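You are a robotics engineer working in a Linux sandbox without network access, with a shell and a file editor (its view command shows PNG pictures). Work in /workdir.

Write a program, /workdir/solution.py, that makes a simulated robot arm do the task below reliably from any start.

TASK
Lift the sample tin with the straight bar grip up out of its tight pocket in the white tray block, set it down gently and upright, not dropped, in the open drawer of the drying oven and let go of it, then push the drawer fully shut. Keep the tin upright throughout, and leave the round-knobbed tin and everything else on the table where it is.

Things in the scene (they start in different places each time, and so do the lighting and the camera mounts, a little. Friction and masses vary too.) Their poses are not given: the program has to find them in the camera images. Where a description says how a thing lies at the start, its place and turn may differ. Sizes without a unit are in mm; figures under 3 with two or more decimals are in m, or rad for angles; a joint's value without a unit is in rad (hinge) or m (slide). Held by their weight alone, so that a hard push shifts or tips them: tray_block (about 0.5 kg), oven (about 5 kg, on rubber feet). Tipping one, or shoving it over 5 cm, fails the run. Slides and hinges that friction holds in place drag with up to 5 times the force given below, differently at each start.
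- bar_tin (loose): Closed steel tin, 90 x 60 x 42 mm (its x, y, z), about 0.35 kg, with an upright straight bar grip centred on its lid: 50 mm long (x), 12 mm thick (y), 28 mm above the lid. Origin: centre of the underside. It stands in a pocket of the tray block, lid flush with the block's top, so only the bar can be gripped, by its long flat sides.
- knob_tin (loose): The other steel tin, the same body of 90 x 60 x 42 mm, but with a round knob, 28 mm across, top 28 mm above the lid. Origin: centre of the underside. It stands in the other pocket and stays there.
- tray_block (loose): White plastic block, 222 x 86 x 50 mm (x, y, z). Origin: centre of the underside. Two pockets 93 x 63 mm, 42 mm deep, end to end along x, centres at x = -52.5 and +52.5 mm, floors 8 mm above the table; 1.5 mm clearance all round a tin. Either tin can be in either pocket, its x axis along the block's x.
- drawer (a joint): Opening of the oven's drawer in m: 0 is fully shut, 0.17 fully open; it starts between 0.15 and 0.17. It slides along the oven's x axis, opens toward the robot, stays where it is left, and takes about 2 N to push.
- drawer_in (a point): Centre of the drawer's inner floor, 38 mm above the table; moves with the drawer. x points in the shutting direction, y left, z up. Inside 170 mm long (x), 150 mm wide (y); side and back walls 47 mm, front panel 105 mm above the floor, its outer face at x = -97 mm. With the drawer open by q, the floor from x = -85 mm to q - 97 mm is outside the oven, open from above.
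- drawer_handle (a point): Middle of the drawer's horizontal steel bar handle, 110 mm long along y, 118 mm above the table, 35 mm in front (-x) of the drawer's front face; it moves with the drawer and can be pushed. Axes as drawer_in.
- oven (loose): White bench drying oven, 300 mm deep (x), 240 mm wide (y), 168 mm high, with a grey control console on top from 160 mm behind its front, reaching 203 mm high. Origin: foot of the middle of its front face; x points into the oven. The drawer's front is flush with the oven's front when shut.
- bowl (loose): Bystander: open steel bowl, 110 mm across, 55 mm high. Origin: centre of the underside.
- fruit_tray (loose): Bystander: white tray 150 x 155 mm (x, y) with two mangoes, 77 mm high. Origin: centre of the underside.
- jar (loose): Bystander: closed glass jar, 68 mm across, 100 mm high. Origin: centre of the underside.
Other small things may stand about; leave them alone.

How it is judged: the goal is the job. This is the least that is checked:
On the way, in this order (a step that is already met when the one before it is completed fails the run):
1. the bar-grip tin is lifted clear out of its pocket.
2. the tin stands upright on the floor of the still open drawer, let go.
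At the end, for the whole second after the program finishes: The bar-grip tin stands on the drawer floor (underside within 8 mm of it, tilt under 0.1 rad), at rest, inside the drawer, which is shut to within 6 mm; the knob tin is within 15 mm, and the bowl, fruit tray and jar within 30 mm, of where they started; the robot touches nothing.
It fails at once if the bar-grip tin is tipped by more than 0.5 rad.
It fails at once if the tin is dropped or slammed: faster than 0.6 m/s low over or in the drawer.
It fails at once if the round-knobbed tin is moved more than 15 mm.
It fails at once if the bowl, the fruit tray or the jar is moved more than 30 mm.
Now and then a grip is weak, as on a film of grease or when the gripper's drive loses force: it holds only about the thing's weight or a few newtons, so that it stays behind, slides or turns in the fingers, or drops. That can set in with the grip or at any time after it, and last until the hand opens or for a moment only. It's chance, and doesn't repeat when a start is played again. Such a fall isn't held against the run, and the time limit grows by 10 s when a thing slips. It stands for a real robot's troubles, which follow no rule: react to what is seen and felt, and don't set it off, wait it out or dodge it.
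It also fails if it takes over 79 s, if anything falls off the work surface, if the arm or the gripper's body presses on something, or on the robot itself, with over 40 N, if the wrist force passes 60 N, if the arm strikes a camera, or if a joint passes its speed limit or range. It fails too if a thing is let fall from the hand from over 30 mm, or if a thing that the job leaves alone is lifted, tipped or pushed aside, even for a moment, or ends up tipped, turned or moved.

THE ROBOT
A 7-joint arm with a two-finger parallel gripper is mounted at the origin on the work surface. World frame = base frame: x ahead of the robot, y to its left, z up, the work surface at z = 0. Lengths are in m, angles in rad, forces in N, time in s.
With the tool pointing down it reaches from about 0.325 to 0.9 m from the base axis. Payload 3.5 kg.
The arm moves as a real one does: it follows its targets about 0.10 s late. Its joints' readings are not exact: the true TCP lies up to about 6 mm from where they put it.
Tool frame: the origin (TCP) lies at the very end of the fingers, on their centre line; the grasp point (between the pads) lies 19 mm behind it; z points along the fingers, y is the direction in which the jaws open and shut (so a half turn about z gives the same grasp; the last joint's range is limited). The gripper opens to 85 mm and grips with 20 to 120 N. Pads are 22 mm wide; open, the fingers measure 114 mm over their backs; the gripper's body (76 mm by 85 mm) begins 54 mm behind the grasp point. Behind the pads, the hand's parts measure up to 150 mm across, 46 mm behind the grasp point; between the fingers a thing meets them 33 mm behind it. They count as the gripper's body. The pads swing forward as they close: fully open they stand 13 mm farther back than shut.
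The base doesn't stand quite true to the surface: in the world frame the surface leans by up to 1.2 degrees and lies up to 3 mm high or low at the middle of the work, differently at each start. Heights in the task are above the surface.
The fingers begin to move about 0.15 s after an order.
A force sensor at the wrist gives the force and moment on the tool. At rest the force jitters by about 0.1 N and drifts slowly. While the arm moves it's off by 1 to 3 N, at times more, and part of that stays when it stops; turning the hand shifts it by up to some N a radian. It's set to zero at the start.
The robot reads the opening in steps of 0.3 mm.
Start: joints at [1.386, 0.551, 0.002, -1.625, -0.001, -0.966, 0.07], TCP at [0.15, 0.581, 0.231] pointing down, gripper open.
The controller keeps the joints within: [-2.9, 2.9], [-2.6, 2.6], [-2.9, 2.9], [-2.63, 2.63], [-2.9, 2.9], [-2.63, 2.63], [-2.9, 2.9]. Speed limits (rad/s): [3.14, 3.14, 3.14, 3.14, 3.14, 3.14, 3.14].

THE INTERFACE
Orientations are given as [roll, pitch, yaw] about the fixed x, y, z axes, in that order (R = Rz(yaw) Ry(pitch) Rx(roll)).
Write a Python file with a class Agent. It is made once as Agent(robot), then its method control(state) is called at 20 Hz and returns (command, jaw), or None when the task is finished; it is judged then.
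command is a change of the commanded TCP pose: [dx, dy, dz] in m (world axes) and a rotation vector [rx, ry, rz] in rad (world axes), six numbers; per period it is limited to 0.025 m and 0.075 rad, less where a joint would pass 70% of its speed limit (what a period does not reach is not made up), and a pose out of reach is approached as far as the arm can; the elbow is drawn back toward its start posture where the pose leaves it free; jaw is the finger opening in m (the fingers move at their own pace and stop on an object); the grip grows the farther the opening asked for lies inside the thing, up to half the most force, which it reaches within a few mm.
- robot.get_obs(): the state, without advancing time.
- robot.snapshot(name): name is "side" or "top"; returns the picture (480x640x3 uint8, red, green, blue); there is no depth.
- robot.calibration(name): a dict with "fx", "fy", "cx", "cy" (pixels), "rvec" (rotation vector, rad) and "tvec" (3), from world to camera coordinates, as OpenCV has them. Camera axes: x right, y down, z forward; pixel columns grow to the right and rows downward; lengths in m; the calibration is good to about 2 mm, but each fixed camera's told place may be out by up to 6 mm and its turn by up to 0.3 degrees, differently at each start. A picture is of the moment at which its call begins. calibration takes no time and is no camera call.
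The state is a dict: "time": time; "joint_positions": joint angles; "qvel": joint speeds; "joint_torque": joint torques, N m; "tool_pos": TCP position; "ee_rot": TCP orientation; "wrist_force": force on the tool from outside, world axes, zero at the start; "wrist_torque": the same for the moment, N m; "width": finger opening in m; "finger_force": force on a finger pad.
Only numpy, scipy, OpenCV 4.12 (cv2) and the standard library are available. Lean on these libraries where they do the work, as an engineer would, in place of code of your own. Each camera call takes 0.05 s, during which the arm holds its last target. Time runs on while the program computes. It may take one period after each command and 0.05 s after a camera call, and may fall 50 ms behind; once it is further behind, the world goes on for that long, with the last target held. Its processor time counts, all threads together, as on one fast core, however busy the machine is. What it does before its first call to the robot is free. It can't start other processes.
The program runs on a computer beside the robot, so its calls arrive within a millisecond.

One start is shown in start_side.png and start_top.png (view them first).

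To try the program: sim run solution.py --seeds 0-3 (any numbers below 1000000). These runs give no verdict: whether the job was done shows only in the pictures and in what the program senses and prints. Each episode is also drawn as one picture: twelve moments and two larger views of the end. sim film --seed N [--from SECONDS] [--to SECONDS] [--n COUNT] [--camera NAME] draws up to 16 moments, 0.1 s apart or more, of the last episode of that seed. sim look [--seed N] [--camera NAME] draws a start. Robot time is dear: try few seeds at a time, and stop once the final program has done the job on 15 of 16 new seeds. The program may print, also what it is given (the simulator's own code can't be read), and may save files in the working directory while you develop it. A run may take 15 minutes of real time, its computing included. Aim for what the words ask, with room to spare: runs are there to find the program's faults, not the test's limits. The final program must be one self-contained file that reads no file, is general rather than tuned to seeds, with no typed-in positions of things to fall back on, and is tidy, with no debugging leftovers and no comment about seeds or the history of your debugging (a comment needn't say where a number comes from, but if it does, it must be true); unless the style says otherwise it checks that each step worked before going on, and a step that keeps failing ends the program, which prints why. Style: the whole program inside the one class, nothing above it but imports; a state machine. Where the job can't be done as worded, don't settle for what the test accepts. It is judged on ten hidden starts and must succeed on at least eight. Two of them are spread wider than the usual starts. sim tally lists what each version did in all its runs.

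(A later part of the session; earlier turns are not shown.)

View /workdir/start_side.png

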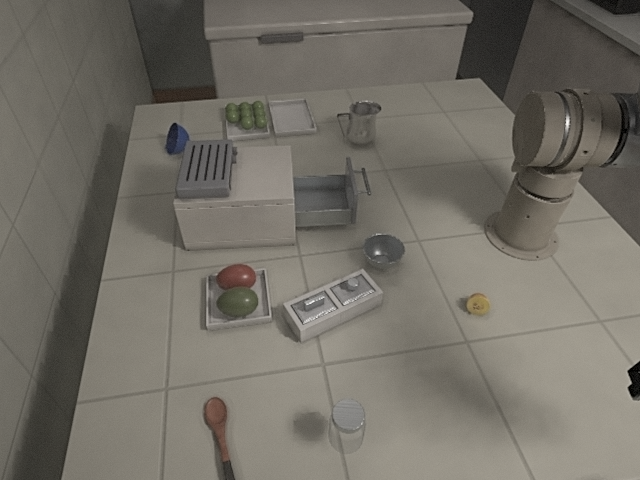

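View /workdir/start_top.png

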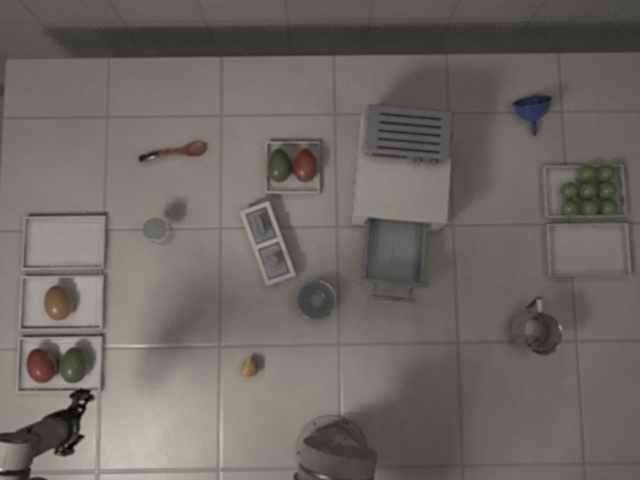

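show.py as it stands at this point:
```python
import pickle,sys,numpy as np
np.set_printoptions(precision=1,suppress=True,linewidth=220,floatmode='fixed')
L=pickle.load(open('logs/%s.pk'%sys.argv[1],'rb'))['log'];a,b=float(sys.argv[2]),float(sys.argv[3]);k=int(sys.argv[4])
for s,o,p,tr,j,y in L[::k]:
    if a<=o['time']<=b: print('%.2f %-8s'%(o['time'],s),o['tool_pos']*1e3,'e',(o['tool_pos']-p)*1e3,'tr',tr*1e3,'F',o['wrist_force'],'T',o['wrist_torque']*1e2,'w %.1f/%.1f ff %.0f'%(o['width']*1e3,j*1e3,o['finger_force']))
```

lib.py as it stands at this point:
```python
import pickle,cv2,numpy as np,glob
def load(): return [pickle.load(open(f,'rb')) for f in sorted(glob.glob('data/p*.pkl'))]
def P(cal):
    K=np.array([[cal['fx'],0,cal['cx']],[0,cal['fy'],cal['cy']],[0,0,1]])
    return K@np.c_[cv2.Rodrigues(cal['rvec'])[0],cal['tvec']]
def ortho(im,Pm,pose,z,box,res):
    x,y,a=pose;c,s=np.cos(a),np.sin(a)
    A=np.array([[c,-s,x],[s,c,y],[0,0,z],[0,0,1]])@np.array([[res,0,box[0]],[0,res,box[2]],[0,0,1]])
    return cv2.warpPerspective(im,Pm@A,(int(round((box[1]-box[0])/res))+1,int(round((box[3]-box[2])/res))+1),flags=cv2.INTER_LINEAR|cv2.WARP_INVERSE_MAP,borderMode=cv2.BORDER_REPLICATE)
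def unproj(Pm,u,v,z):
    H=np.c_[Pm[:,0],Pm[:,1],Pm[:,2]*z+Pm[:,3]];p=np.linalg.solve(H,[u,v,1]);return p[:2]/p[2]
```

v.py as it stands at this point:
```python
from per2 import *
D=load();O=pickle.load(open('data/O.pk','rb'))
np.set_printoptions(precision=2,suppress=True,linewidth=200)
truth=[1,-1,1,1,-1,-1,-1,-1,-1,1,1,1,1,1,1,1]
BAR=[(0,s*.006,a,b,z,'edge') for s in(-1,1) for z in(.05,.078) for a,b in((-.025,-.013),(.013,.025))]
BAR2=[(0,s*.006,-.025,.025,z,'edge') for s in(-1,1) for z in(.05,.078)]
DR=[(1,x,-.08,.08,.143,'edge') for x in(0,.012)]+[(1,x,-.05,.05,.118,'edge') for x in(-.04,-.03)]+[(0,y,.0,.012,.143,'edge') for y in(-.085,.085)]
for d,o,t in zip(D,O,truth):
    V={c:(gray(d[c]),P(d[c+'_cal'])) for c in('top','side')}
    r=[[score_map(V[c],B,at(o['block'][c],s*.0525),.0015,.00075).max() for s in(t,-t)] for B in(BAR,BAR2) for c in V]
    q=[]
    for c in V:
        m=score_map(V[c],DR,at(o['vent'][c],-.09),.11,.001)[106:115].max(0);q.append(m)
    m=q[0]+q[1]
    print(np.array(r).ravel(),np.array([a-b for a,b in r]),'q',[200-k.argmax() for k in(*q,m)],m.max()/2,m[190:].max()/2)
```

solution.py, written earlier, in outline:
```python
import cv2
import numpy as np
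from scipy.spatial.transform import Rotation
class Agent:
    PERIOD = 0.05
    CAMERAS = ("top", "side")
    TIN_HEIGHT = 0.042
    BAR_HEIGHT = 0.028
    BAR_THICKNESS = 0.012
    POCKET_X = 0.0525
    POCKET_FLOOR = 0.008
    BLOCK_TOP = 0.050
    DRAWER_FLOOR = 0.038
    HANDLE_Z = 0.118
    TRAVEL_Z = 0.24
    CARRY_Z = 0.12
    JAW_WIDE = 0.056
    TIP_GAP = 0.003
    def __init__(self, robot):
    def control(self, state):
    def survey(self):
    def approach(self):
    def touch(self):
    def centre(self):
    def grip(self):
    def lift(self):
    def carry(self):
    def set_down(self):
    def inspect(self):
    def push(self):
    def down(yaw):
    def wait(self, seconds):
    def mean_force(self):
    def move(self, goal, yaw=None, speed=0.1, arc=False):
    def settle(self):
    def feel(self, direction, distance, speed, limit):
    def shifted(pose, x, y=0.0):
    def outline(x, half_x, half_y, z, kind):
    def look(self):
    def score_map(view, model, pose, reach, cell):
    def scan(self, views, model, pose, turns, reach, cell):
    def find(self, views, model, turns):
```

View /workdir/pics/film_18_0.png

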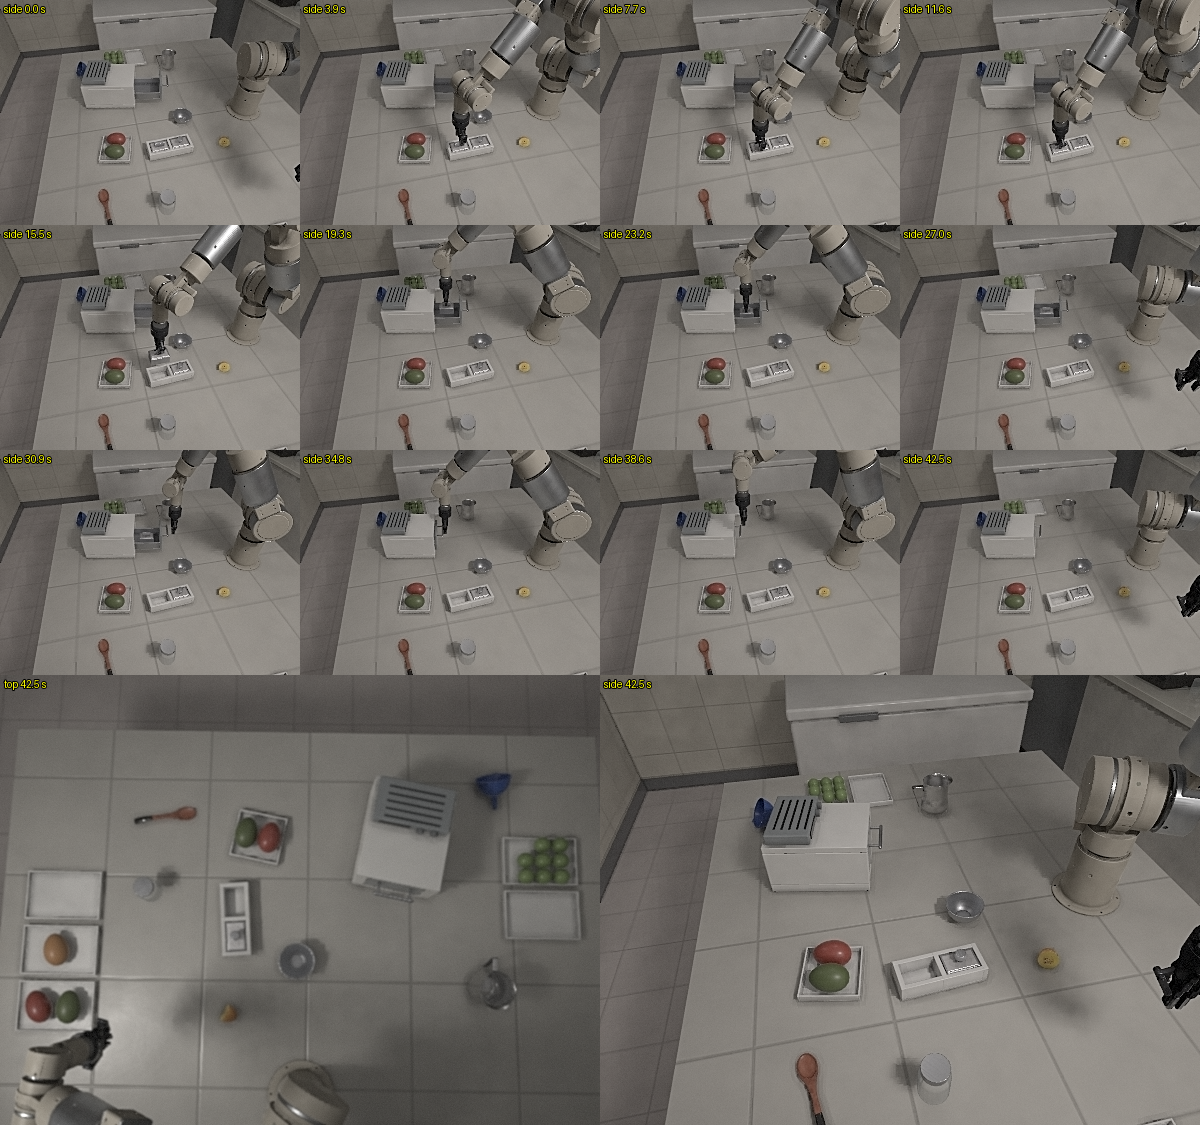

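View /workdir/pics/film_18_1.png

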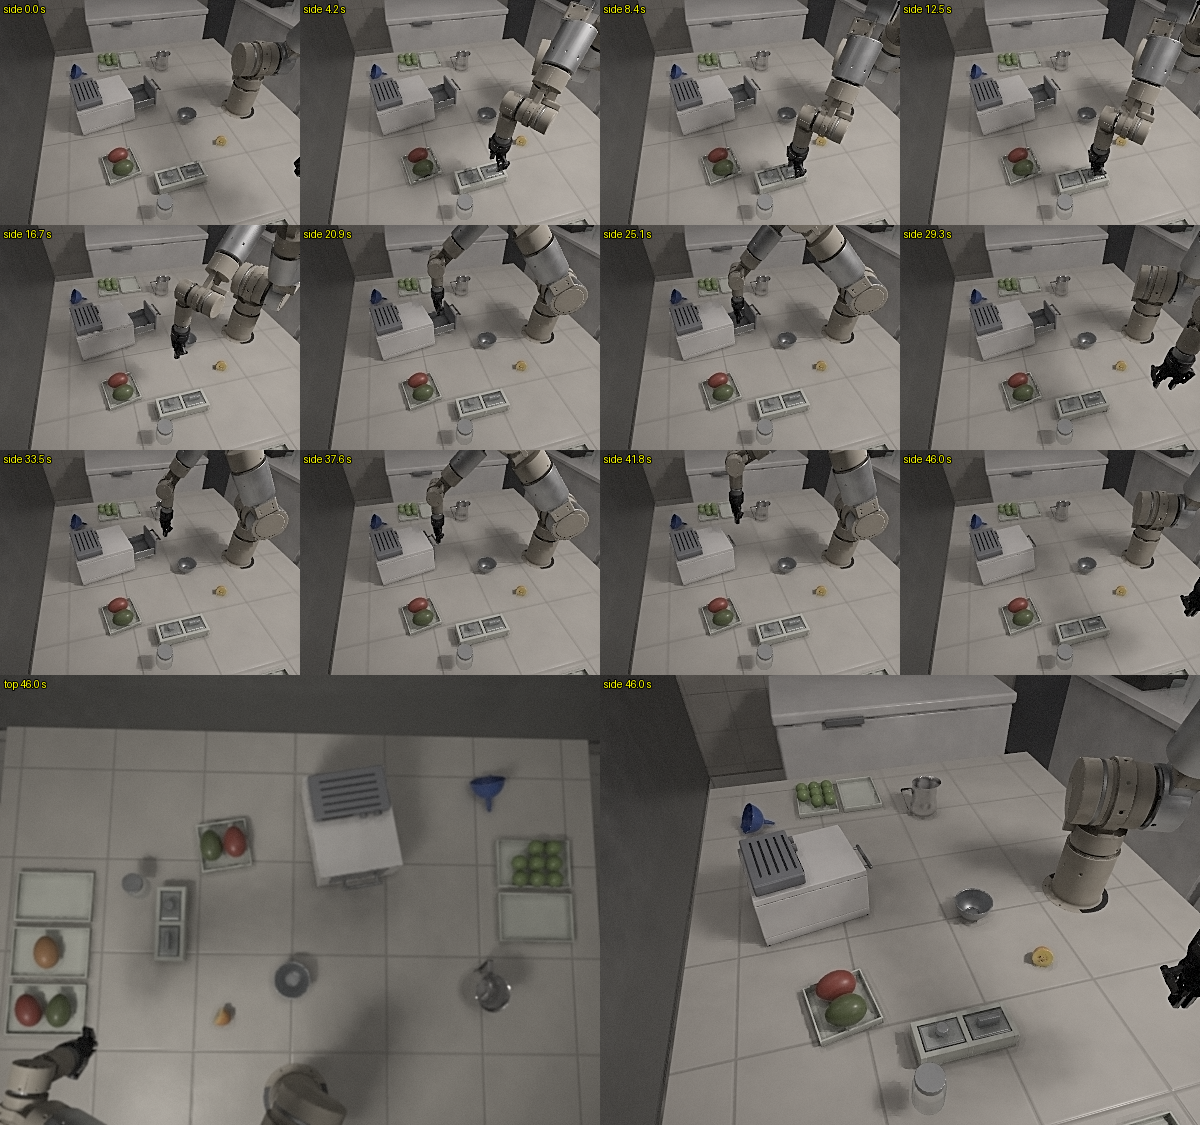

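```bash
cd /workdir; python3 show.py 4414204545 30 37.5 3 | cut -c1-150;python3 show.py 4414755003 34 40.5 5 | cut -c1-150; cat > v.py <<'E'
from lib import *
from solution import Agent
A=Agent(None);t=[]
for i in('4414204545','4414755003'):
    d=pickle.load(open('logs/%s.pk'%i,'rb'));a=d['attr']
    for s,_,V in d['views']:
        print(s,A.find(V,A.oven_model,np.arange(-1,1,.05))['top'],A.find(V,A.block_model,np.arange(-1,1,.05))['top'])
    t.append(np.hstack([ortho(np.exp(V[c][0])*1.4,V[c][1],a['oven_seen'][c],.1,(-.2,.04,-.14,.14),.0006).clip(0,255).astype('u1') for s,_,V in d['views'][1:] for c in V]))
cv2.imwrite('pics/a.png',np.vstack(t))
E
python3 v.py
```

View /workdir/pics/a.png

```text
30.10 push     [ 383.5 -211.7  208.1] e [ 7.1  6.5 31.4] tr [-2.0 -3.3 -1.7] F [-0.4 -1.7  1.8] T [-1.1 -1.3 -1.5] w 10.1/10.0 ff 0
30.25 push     [ 383.4 -211.6  175.8] e [ 7.0  6.6 32.5] tr [-2.0 -3.3 -1.7] F [ 0.6 -0.4 -0.7] T [-2.2 -1.7 -2.0] w 10.1/10.0 ff 0
30.40 push     [ 383.0 -211.4  142.1] e [ 6.6  6.8 25.6] tr [-2.0 -3.3 -1.7] F [ 1.4 -1.1 -0.4] T [-3.4 -1.5 -2.2] w 10.1/10.0 ff 0
30.55 push     [ 382.5 -211.2  115.3] e [ 6.1  7.0 12.4] tr [-2.0 -3.3 -1.7] F [ 0.5 -1.6 -0.5] T [-1.9 -0.5 -0.1] w 10.1/10.0 ff 0
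30.70 push     [ 382.0 -211.2  102.1] e [5.6 7.0 0.1] tr [-2.0 -3.3 -1.7] F [ 0.2 -0.6 -0.5] T [-2.0 -0.6 -1.9] w 10.1/10.0 ff 0
30.85 push     [ 382.9 -211.5  102.1] e [6.5 6.7 0.1] tr [-2.0 -3.3 -1.7] F [ 0.7 -0.6  0.3] T [-1.5 -2.1 -1.1] w 10.1/10.0 ff 0
31.00 push     [ 382.8 -211.9  102.5] e [6.4 6.3 0.5] tr [-5.9 -7.2 -2.0] F [ 0.8 -0.4  0.4] T [ 0.7 -4.0 -0.1] w 10.1/10.0 ff 0
31.15 push     [ 378.5 -215.7  102.1] e [2.1 2.5 0.1] tr [-8.1 -9.5 -2.2] F [ 0.5 -0.8  0.1] T [-3.0 -1.0 -1.1] w 10.1/10.0 ff 0
31.30 push     [ 376.2 -218.1  101.8] e [-0.3  0.2 -0.2] tr [-8.4 -9.9 -2.1] F [ 0.8 -0.6 -0.2] T [-3.0 -1.1 -1.8] w 10.1/10.0 ff 0
31.45 push     [ 376.3 -218.4  101.8] e [-2.1  0.2 -0.2] tr [-8.4 -9.9 -2.1] F [ 0.7 -0.9  0.2] T [-2.7 -1.0 -1.4] w 10.1/10.0 ff 0
31.60 push     [ 378.0 -218.6  101.9] e [-4.3  0.8 -0.1] tr [-8.4 -9.9 -2.1] F [ 0.4 -1.2  0.2] T [-1.8 -0.5 -1.0] w 10.1/10.0 ff 0
31.75 push     [ 382.4 -219.6  102.1] e [-5.9  1.0  0.1] tr [-8.4 -9.9 -2.1] F [ 0.3 -0.3  0.4] T [-2.3  0.5 -1.1] w 10.1/10.0 ff 0
31.90 push     [ 388.2 -221.0  101.8] e [-8.0  1.2 -0.2] tr [-8.4 -9.9 -2.1] F [ 0.4 -0.9 -0.3] T [-3.1 -0.4 -0.1] w 10.1/10.0 ff 0
32.05 push     [ 396.0 -222.7  101.7] e [-9.7  1.4 -0.3] tr [-8.4 -9.9 -2.1] F [ 0.5 -0.2  0.5] T [-1.8 -0.1 -0.3] w 10.1/10.0 ff 0
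32.20 push     [ 403.3 -224.0  101.5] e [-13.3   2.3  -0.5] tr [-8.4 -9.9 -2.1] F [-5.5 -0.0  3.3] T [ 13.5 100.5  -2.0] w 10.1/10.0 ff 3
32.35 push     [ 416.0 -226.5  101.5] e [-12.9   2.2  -0.5] tr [-8.4 -9.9 -2.1] F [-3.5 -1.9  0.5] T [-11.9  70.6  -2.7] w 10.1/10.0 ff 2
32.50 push     [ 428.3 -229.0  101.5] e [-13.5   2.3  -0.5] tr [-8.4 -9.9 -2.1] F [-3.5 -0.8  1.2] T [-22.3  79.0  -3.2] w 10.1/10.0 ff 2
32.65 push     [ 441.6 -231.6  101.4] e [-13.8   2.4  -0.6] tr [-8.4 -9.9 -2.1] F [-3.5 -3.1 -0.3] T [-33.6  80.5  -4.0] w 10.1/10.0 ff 2
32.80 push     [ 455.1 -234.3  101.4] e [-13.9   2.4  -0.6] tr [-8.4 -9.9 -2.1] F [-4.0 -3.3 -1.1] T [-44.6  84.2  -4.3] w 10.1/10.0 ff 2
32.95 push     [ 468.8 -237.0  101.4] e [-13.7   2.4  -0.6] tr [-8.4 -9.9 -2.1] F [-3.7 -3.7 -2.1] T [-55.4  86.8  -5.2] w 10.1/10.0 ff 2
33.10 push     [ 482.5 -239.4  101.3] e [-13.0   2.7  -0.7] tr [-8.4 -9.9 -2.1] F [-3.9 -3.0 -0.3] T [-56.9  85.3  -6.1] w 10.1/10.0 ff 2
33.25 push     [ 495.5 -241.9  101.3] e [-12.2   2.6  -0.7] tr [-8.4 -9.9 -2.1] F [-2.7 -3.6 -0.7] T [-62.1  84.5  -5.7] w 10.1/10.0 ff 2
33.40 push     [ 507.6 -244.3  101.2] e [-11.1   2.4  -0.8] tr [-8.4 -9.9 -2.1] F [-4.2 -3.8  0.1] T [-63.0  81.9  -6.2] w 10.1/10.0 ff 2
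33.55 push     [ 518.5 -246.5  101.1] e [-9.7  2.1 -0.9] tr [-8.4 -9.9 -2.1] F [-4.0 -4.4  0.3] T [-62.1  80.8  -6.8] w 10.1/10.0 ff 2
33.70 push     [ 528.0 -248.4  101.0] e [-8.1  1.8 -1.0] tr [-8.4 -9.9 -2.1] F [-3.3 -3.4  0.6] T [-57.8  77.0  -6.0] w 10.1/10.0 ff 2
33.85 push     [ 535.9 -249.9  101.0] e [-6.2  1.4 -1.0] tr [-8.4 -9.9 -2.1] F [-2.7 -4.6  1.0] T [-58.6  76.8  -6.6] w 10.1/10.0 ff 2
34.00 push     [ 541.8 -251.1  100.9] e [-4.2  1.1 -1.1] tr [-8.4 -9.9 -2.1] F [-3.3 -4.1  1.2] T [-56.4  74.8  -6.7] w 10.1/10.0 ff 2
34.15 push     [ 545.5 -251.7  101.0] e [-2.3  0.9 -1.0] tr [-8.4 -9.9 -2.1] F [-3.0 -3.5 -0.8] T [-51.0  73.3  -5.6] w 10.1/10.0 ff 2
34.30 push     [ 547.2 -251.9  101.1] e [-0.8  0.7 -0.9] tr [-8.4 -9.9 -2.1] F [-3.1 -2.7 -2.3] T [-36.3  70.5  -4.0] w 10.1/10.0 ff 2
34.45 push     [ 547.6 -252.0  101.1] e [-1.0  0.6 -0.9] tr [-8.4 -9.9 -2.1] F [-2.9 -1.9 -1.4] T [-19.5  67.6  -3.2] w 10.1/10.0 ff 2
34.60 push     [ 548.0 -252.1  101.1] e [-2.4  0.9 -0.9] tr [-8.4 -9.9 -2.1] F [-3.0 -1.6 -2.5] T [-11.9  68.7  -2.8] w 10.1/10.0 ff 2
34.75 push     [ 549.7 -252.4  101.6] e [-2.4  1.0 -0.4] tr [-8.4 -9.9 -2.1] F [-2.8 -0.5 -3.1] T [ 4.0 69.6 -2.3] w 10.1/10.0 ff 2
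34.90 push     [ 552.1 -252.9  102.0] e [-1.8  0.9  0.0] tr [-8.4 -9.9 -2.1] F [-3.0  0.5 -2.7] T [19.1 64.3 -0.9] w 10.1/10.0 ff 2
35.05 push     [ 553.9 -253.3  102.0] e [-1.7  0.8 -0.0] tr [-8.4 -9.9 -2.1] F [-2.4  1.1 -1.6] T [37.0 58.4 -0.4] w 10.1/10.0 ff 2
35.20 push     [ 555.7 -253.7  101.9] e [-1.7  0.8 -0.1] tr [-8.4 -9.9 -2.1] F [-2.5  2.1 -0.3] T [50.4 55.7  1.6] w 10.1/10.0 ff 2
35.35 push     [ 557.4 -254.0  101.9] e [-1.7  0.7 -0.1] tr [-8.4 -9.9 -2.1] F [-2.2  2.5  1.0] T [63.8 50.9  2.1] w 10.1/10.0 ff 2
35.50 push     [ 559.2 -254.5  101.8] e [-1.8  0.7 -0.2] tr [-8.4 -9.9 -2.1] F [-2.3  2.7  1.3] T [72.5 48.5  2.3] w 10.1/10.0 ff 2
35.65 push     [ 560.7 -255.0  101.8] e [-1.9  0.5 -0.2] tr [-8.4 -9.9 -2.1] F [-2.1  3.0  0.9] T [71.1 49.2  1.8] w 10.1/10.0 ff 2
35.80 push     [ 562.5 -255.4  101.7] e [-2.0  0.4 -0.3] tr [-8.4 -9.9 -2.1] F [-2.1  3.0  0.8] T [69.4 50.4  2.7] w 10.1/10.0 ff 2
35.95 push     [ 564.1 -255.9  101.7] e [-2.1  0.3 -0.3] tr [-8.4 -9.9 -2.1] F [-2.3  3.2  1.2] T [72.3 50.0  3.4] w 10.1/10.0 ff 2
36.10 push     [ 564.9 -256.0  101.7] e [-3.0  0.5 -0.3] tr [-8.4 -9.9 -2.1] F [-4.5  3.9  3.3] T [90.6 90.4  3.6] w 10.1/10.0 ff 3
36.25 push     [ 565.0 -256.0  101.6] e [-4.8  0.9 -0.4] tr [-8.4 -9.9 -2.1] F [-7.8  5.3  6.2] T [113.9 151.5   3.1] w 10.1/10.0 ff 5
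36.40 push     [ 565.0 -256.0  101.6] e [-6.5  1.2 -0.4] tr [-8.4 -9.9 -2.1] F [-11.3   6.8   9.1] T [137.9 214.9   4.7] w 10.1/10.0 ff 6
36.55 push     [ 565.0 -256.0  101.6] e [-8.2  1.6 -0.4] tr [-8.4 -9.9 -2.1] F [-14.5   7.9  12.2] T [163.0 276.1   5.7] w 10.1/10.0 ff 8
36.70 push     [ 565.1 -256.1  101.5] e [ 0.9 -0.3 -0.5] tr [-8.4 -9.9 -2.1] F [-16.7   9.1  15.3] T [186.0 313.4   5.5] w 10.1/10.0 ff 9
36.85 push     [ 564.5 -256.5  101.1] e [16.4 -3.9 -0.9] tr [-8.4 -9.9 -2.1] F [ 1.8 -1.5  0.1] T [ -5.7 -13.6  -1.0] w 10.1/10.0 ff 0
37.00 push     [ 548.6 -253.5  101.9] e [ 4.8 -1.8 -1.0] tr [-8.4 -9.9 -2.1] F [ 0.7 -1.1  0.3] T [-2.3  5.8 -1.5] w 10.1/10.0 ff 0
37.15 push     [ 544.3 -252.4  103.7] e [  0.5  -0.7 -12.8] tr [-8.4 -9.9 -2.1] F [ 0.7 -1.1 -0.4] T [-3.4 -3.4 -0.6] w 10.1/10.0 ff 0
37.30 push     [ 542.7 -251.6  116.3] e [ -1.2   0.1 -27.0] tr [-8.4 -9.9 -2.1] F [ 0.7 -1.4 -1.6] T [-3.1 -0.1 -1.2] w 10.1/10.0 ff 0
37.45 push     [ 543.6 -252.1  144.7] e [ -0.3  -0.3 -32.0] tr [-8.4 -9.9 -2.1] F [ 0.6 -1.6 -0.9] T [-3.4 -2.1 -0.6] w 10.1/10.0 ff 0
34.23 push     [ 413.7 -210.9  101.6] e [-0.5  0.5 -0.4] tr [ -2.6 -25.6  -2.2] F [-1.0 -0.5  0.3] T [-2.1  1.3 -0.1] w 10.1/10.0 ff 0
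34.48 push     [ 414.4 -211.4  101.4] e [ 0.1  0.0 -0.6] tr [ -2.3 -25.4  -1.6] F [-0.7  0.1  0.2] T [-0.2  0.8  0.4] w 10.1/10.0 ff 0
34.73 push     [ 415.0 -211.2  102.2] e [-2.3 -0.4  0.2] tr [ -2.3 -25.4  -1.6] F [-0.7 -0.2  0.1] T [ 0.1  0.3 -0.6] w 10.1/10.0 ff 0
34.98 push     [ 420.5 -210.9  102.5] e [-5.7 -1.6  0.5] tr [ -2.3 -25.4  -1.6] F [-1.0 -0.3  0.6] T [ 1.1  1.3 -0.2] w 10.1/10.0 ff 0
35.23 push     [ 431.8 -208.4  102.2] e [-8.5 -1.7  0.2] tr [ -2.3 -25.4  -1.6] F [-1.8 -0.2  0.1] T [-0.2  1.9  0.1] w 10.1/10.0 ff 0
35.48 push     [ 447.9 -205.3  102.1] e [-10.8  -2.0   0.1] tr [ -2.3 -25.4  -1.6] F [-0.3 -0.2  1.1] T [0.8 2.0 0.5] w 10.1/10.0 ff 0
35.73 push     [ 464.5 -202.3  101.8] e [-15.4  -2.9  -0.2] tr [ -2.3 -25.4  -1.6] F [-6.9 -2.9  1.7] T [-46.4 112.7  -2.9] w 10.1/10.0 ff 3
35.98 push     [ 486.2 -198.5  101.5] e [-16.5  -3.2  -0.5] tr [ -2.3 -25.4  -1.6] F [-7.2 -3.2  0.9] T [-61.2 113.4  -4.8] w 10.1/10.0 ff 3
36.23 push     [ 508.7 -194.6  101.1] e [-16.5  -3.3  -0.9] tr [ -2.3 -25.4  -1.6] F [-6.5 -4.0 -1.5] T [-73.2 113.6  -4.1] w 10.1/10.0 ff 3
36.48 push     [ 530.4 -190.7  100.7] e [-15.6  -3.3  -1.3] tr [ -2.3 -25.4  -1.6] F [-6.4 -4.7 -2.5] T [-83.0 111.3  -5.6] w 10.1/10.0 ff 3
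36.73 push     [ 549.8 -187.3  100.4] e [-13.8  -3.1  -1.6] tr [ -2.3 -25.4  -1.6] F [-6.3 -4.3 -3.2] T [-88.2 108.2  -5.9] w 10.1/10.0 ff 3
36.98 push     [ 565.5 -184.5  100.1] e [-11.2  -2.7  -1.9] tr [ -2.3 -25.4  -1.6] F [-6.7 -4.6 -3.2] T [-91.1 106.0  -5.2] w 10.1/10.0 ff 3
37.23 push     [ 576.5 -182.6   99.9] e [-8.0 -2.2 -2.1] tr [ -2.3 -25.4  -1.6] F [-6.2 -5.2 -3.9] T [-93.6 104.4  -6.1] w 10.1/10.0 ff 3
37.48 push     [ 582.1 -181.4   99.9] e [-4.4 -1.3 -2.1] tr [ -2.3 -25.4  -1.6] F [-5.3 -5.5 -3.6] T [-109.4  100.4   -7.0] w 10.1/10.0 ff 3
37.73 push     [ 583.2 -181.1   99.9] e [-4.4 -1.2 -2.1] tr [ -2.3 -25.4  -1.6] F [-5.8 -4.7 -0.7] T [-91.1  98.0  -6.4] w 10.1/10.0 ff 3
37.98 push     [ 585.0 -180.6  100.0] e [-5.6 -1.3 -2.0] tr [ -2.3 -25.4  -1.6] F [-6.0 -5.3 -4.1] T [-106.8  102.3   -7.4] w 10.1/10.0 ff 3
38.23 push     [ 587.9 -180.1   99.9] e [-5.6 -1.3 -2.1] tr [ -2.3 -25.4  -1.6] F [-5.4 -5.4 -3.8] T [-104.1  101.8   -6.6] w 10.1/10.0 ff 3
38.48 push     [ 590.8 -179.6   99.9] e [-5.7 -1.3 -2.1] tr [ -2.3 -25.4  -1.6] F [-5.6 -5.6 -3.5] T [-105.2  101.3   -7.2] w 10.1/10.0 ff 3
38.73 push     [ 593.7 -179.1   99.8] e [-5.7 -1.4 -2.2] tr [ -2.3 -25.4  -1.6] F [-5.9 -5.3 -3.3] T [-105.0  101.3   -6.5] w 10.1/10.0 ff 3
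38.98 push     [ 596.6 -178.5   99.8] e [-5.8 -1.4 -2.2] tr [ -2.3 -25.4  -1.6] F [-6.0 -5.4 -3.7] T [-105.4  101.0   -6.8] w 10.1/10.0 ff 3
39.23 push     [ 599.5 -178.0   99.7] e [-5.8 -1.4 -2.3] tr [ -2.3 -25.4  -1.6] F [-6.0 -5.1 -3.7] T [-105.8  101.8   -6.8] w 10.1/10.0 ff 3
39.48 push     [ 602.4 -177.5   99.7] e [-5.9 -1.4 -2.3] tr [ -2.3 -25.4  -1.6] F [-6.1 -5.3 -3.9] T [-106.4  101.0   -6.3] w 10.1/10.0 ff 3
39.73 push     [ 603.2 -177.4   99.6] e [-8.0 -1.9 -2.4] tr [ -2.3 -25.4  -1.6] F [-10.5  -5.5  -0.6] T [-110.9  183.8   -5.9] w 10.1/10.0 ff 5
39.98 push     [ 603.2 -177.4   99.6] e [-10.9  -2.4  -2.4] tr [ -2.3 -25.4  -1.6] F [-16.3  -6.0   3.3] T [-111.5  287.6   -3.9] w 10.1/10.0 ff 8
40.23 push     [ 603.3 -177.4   99.6] e [-8.4 -1.9 -2.4] tr [ -2.3 -25.4  -1.6] F [-21.9  -5.5   8.0] T [-110.4  391.8   -2.4] w 10.1/10.0 ff 11
40.48 push     [ 601.1 -176.2   99.6] e [13.5  3.6 -2.4] tr [ -2.3 -25.4  -1.6] F [ 0.7  0.1 -0.4] T [ 1.6 -9.6  0.3] w 10.1/10.0 ff 0
survey [ 0.61754    -0.26833346 -0.2       ] [0.52121131 0.2017281  0.028     ]
inspect [ 0.61754    -0.26833346 -0.2       ] [0.52197179 0.20861091 0.056     ]
push [ 0.61754    -0.26833346 -0.2       ] [0.52198077 0.20861139 0.056     ]
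survey [ 0.65373302 -0.16661674  0.18      ] [0.50891598 0.37917179 0.036     ]
inspect [ 0.65373302 -0.16661674  0.18      ] [5.0700000e-01 3.9375000e-01 8.8817842e-16]
push [ 0.6544709  -0.16648247  0.18      ] [5.0700000e-01 3.9375000e-01 8.8817842e-16]
```

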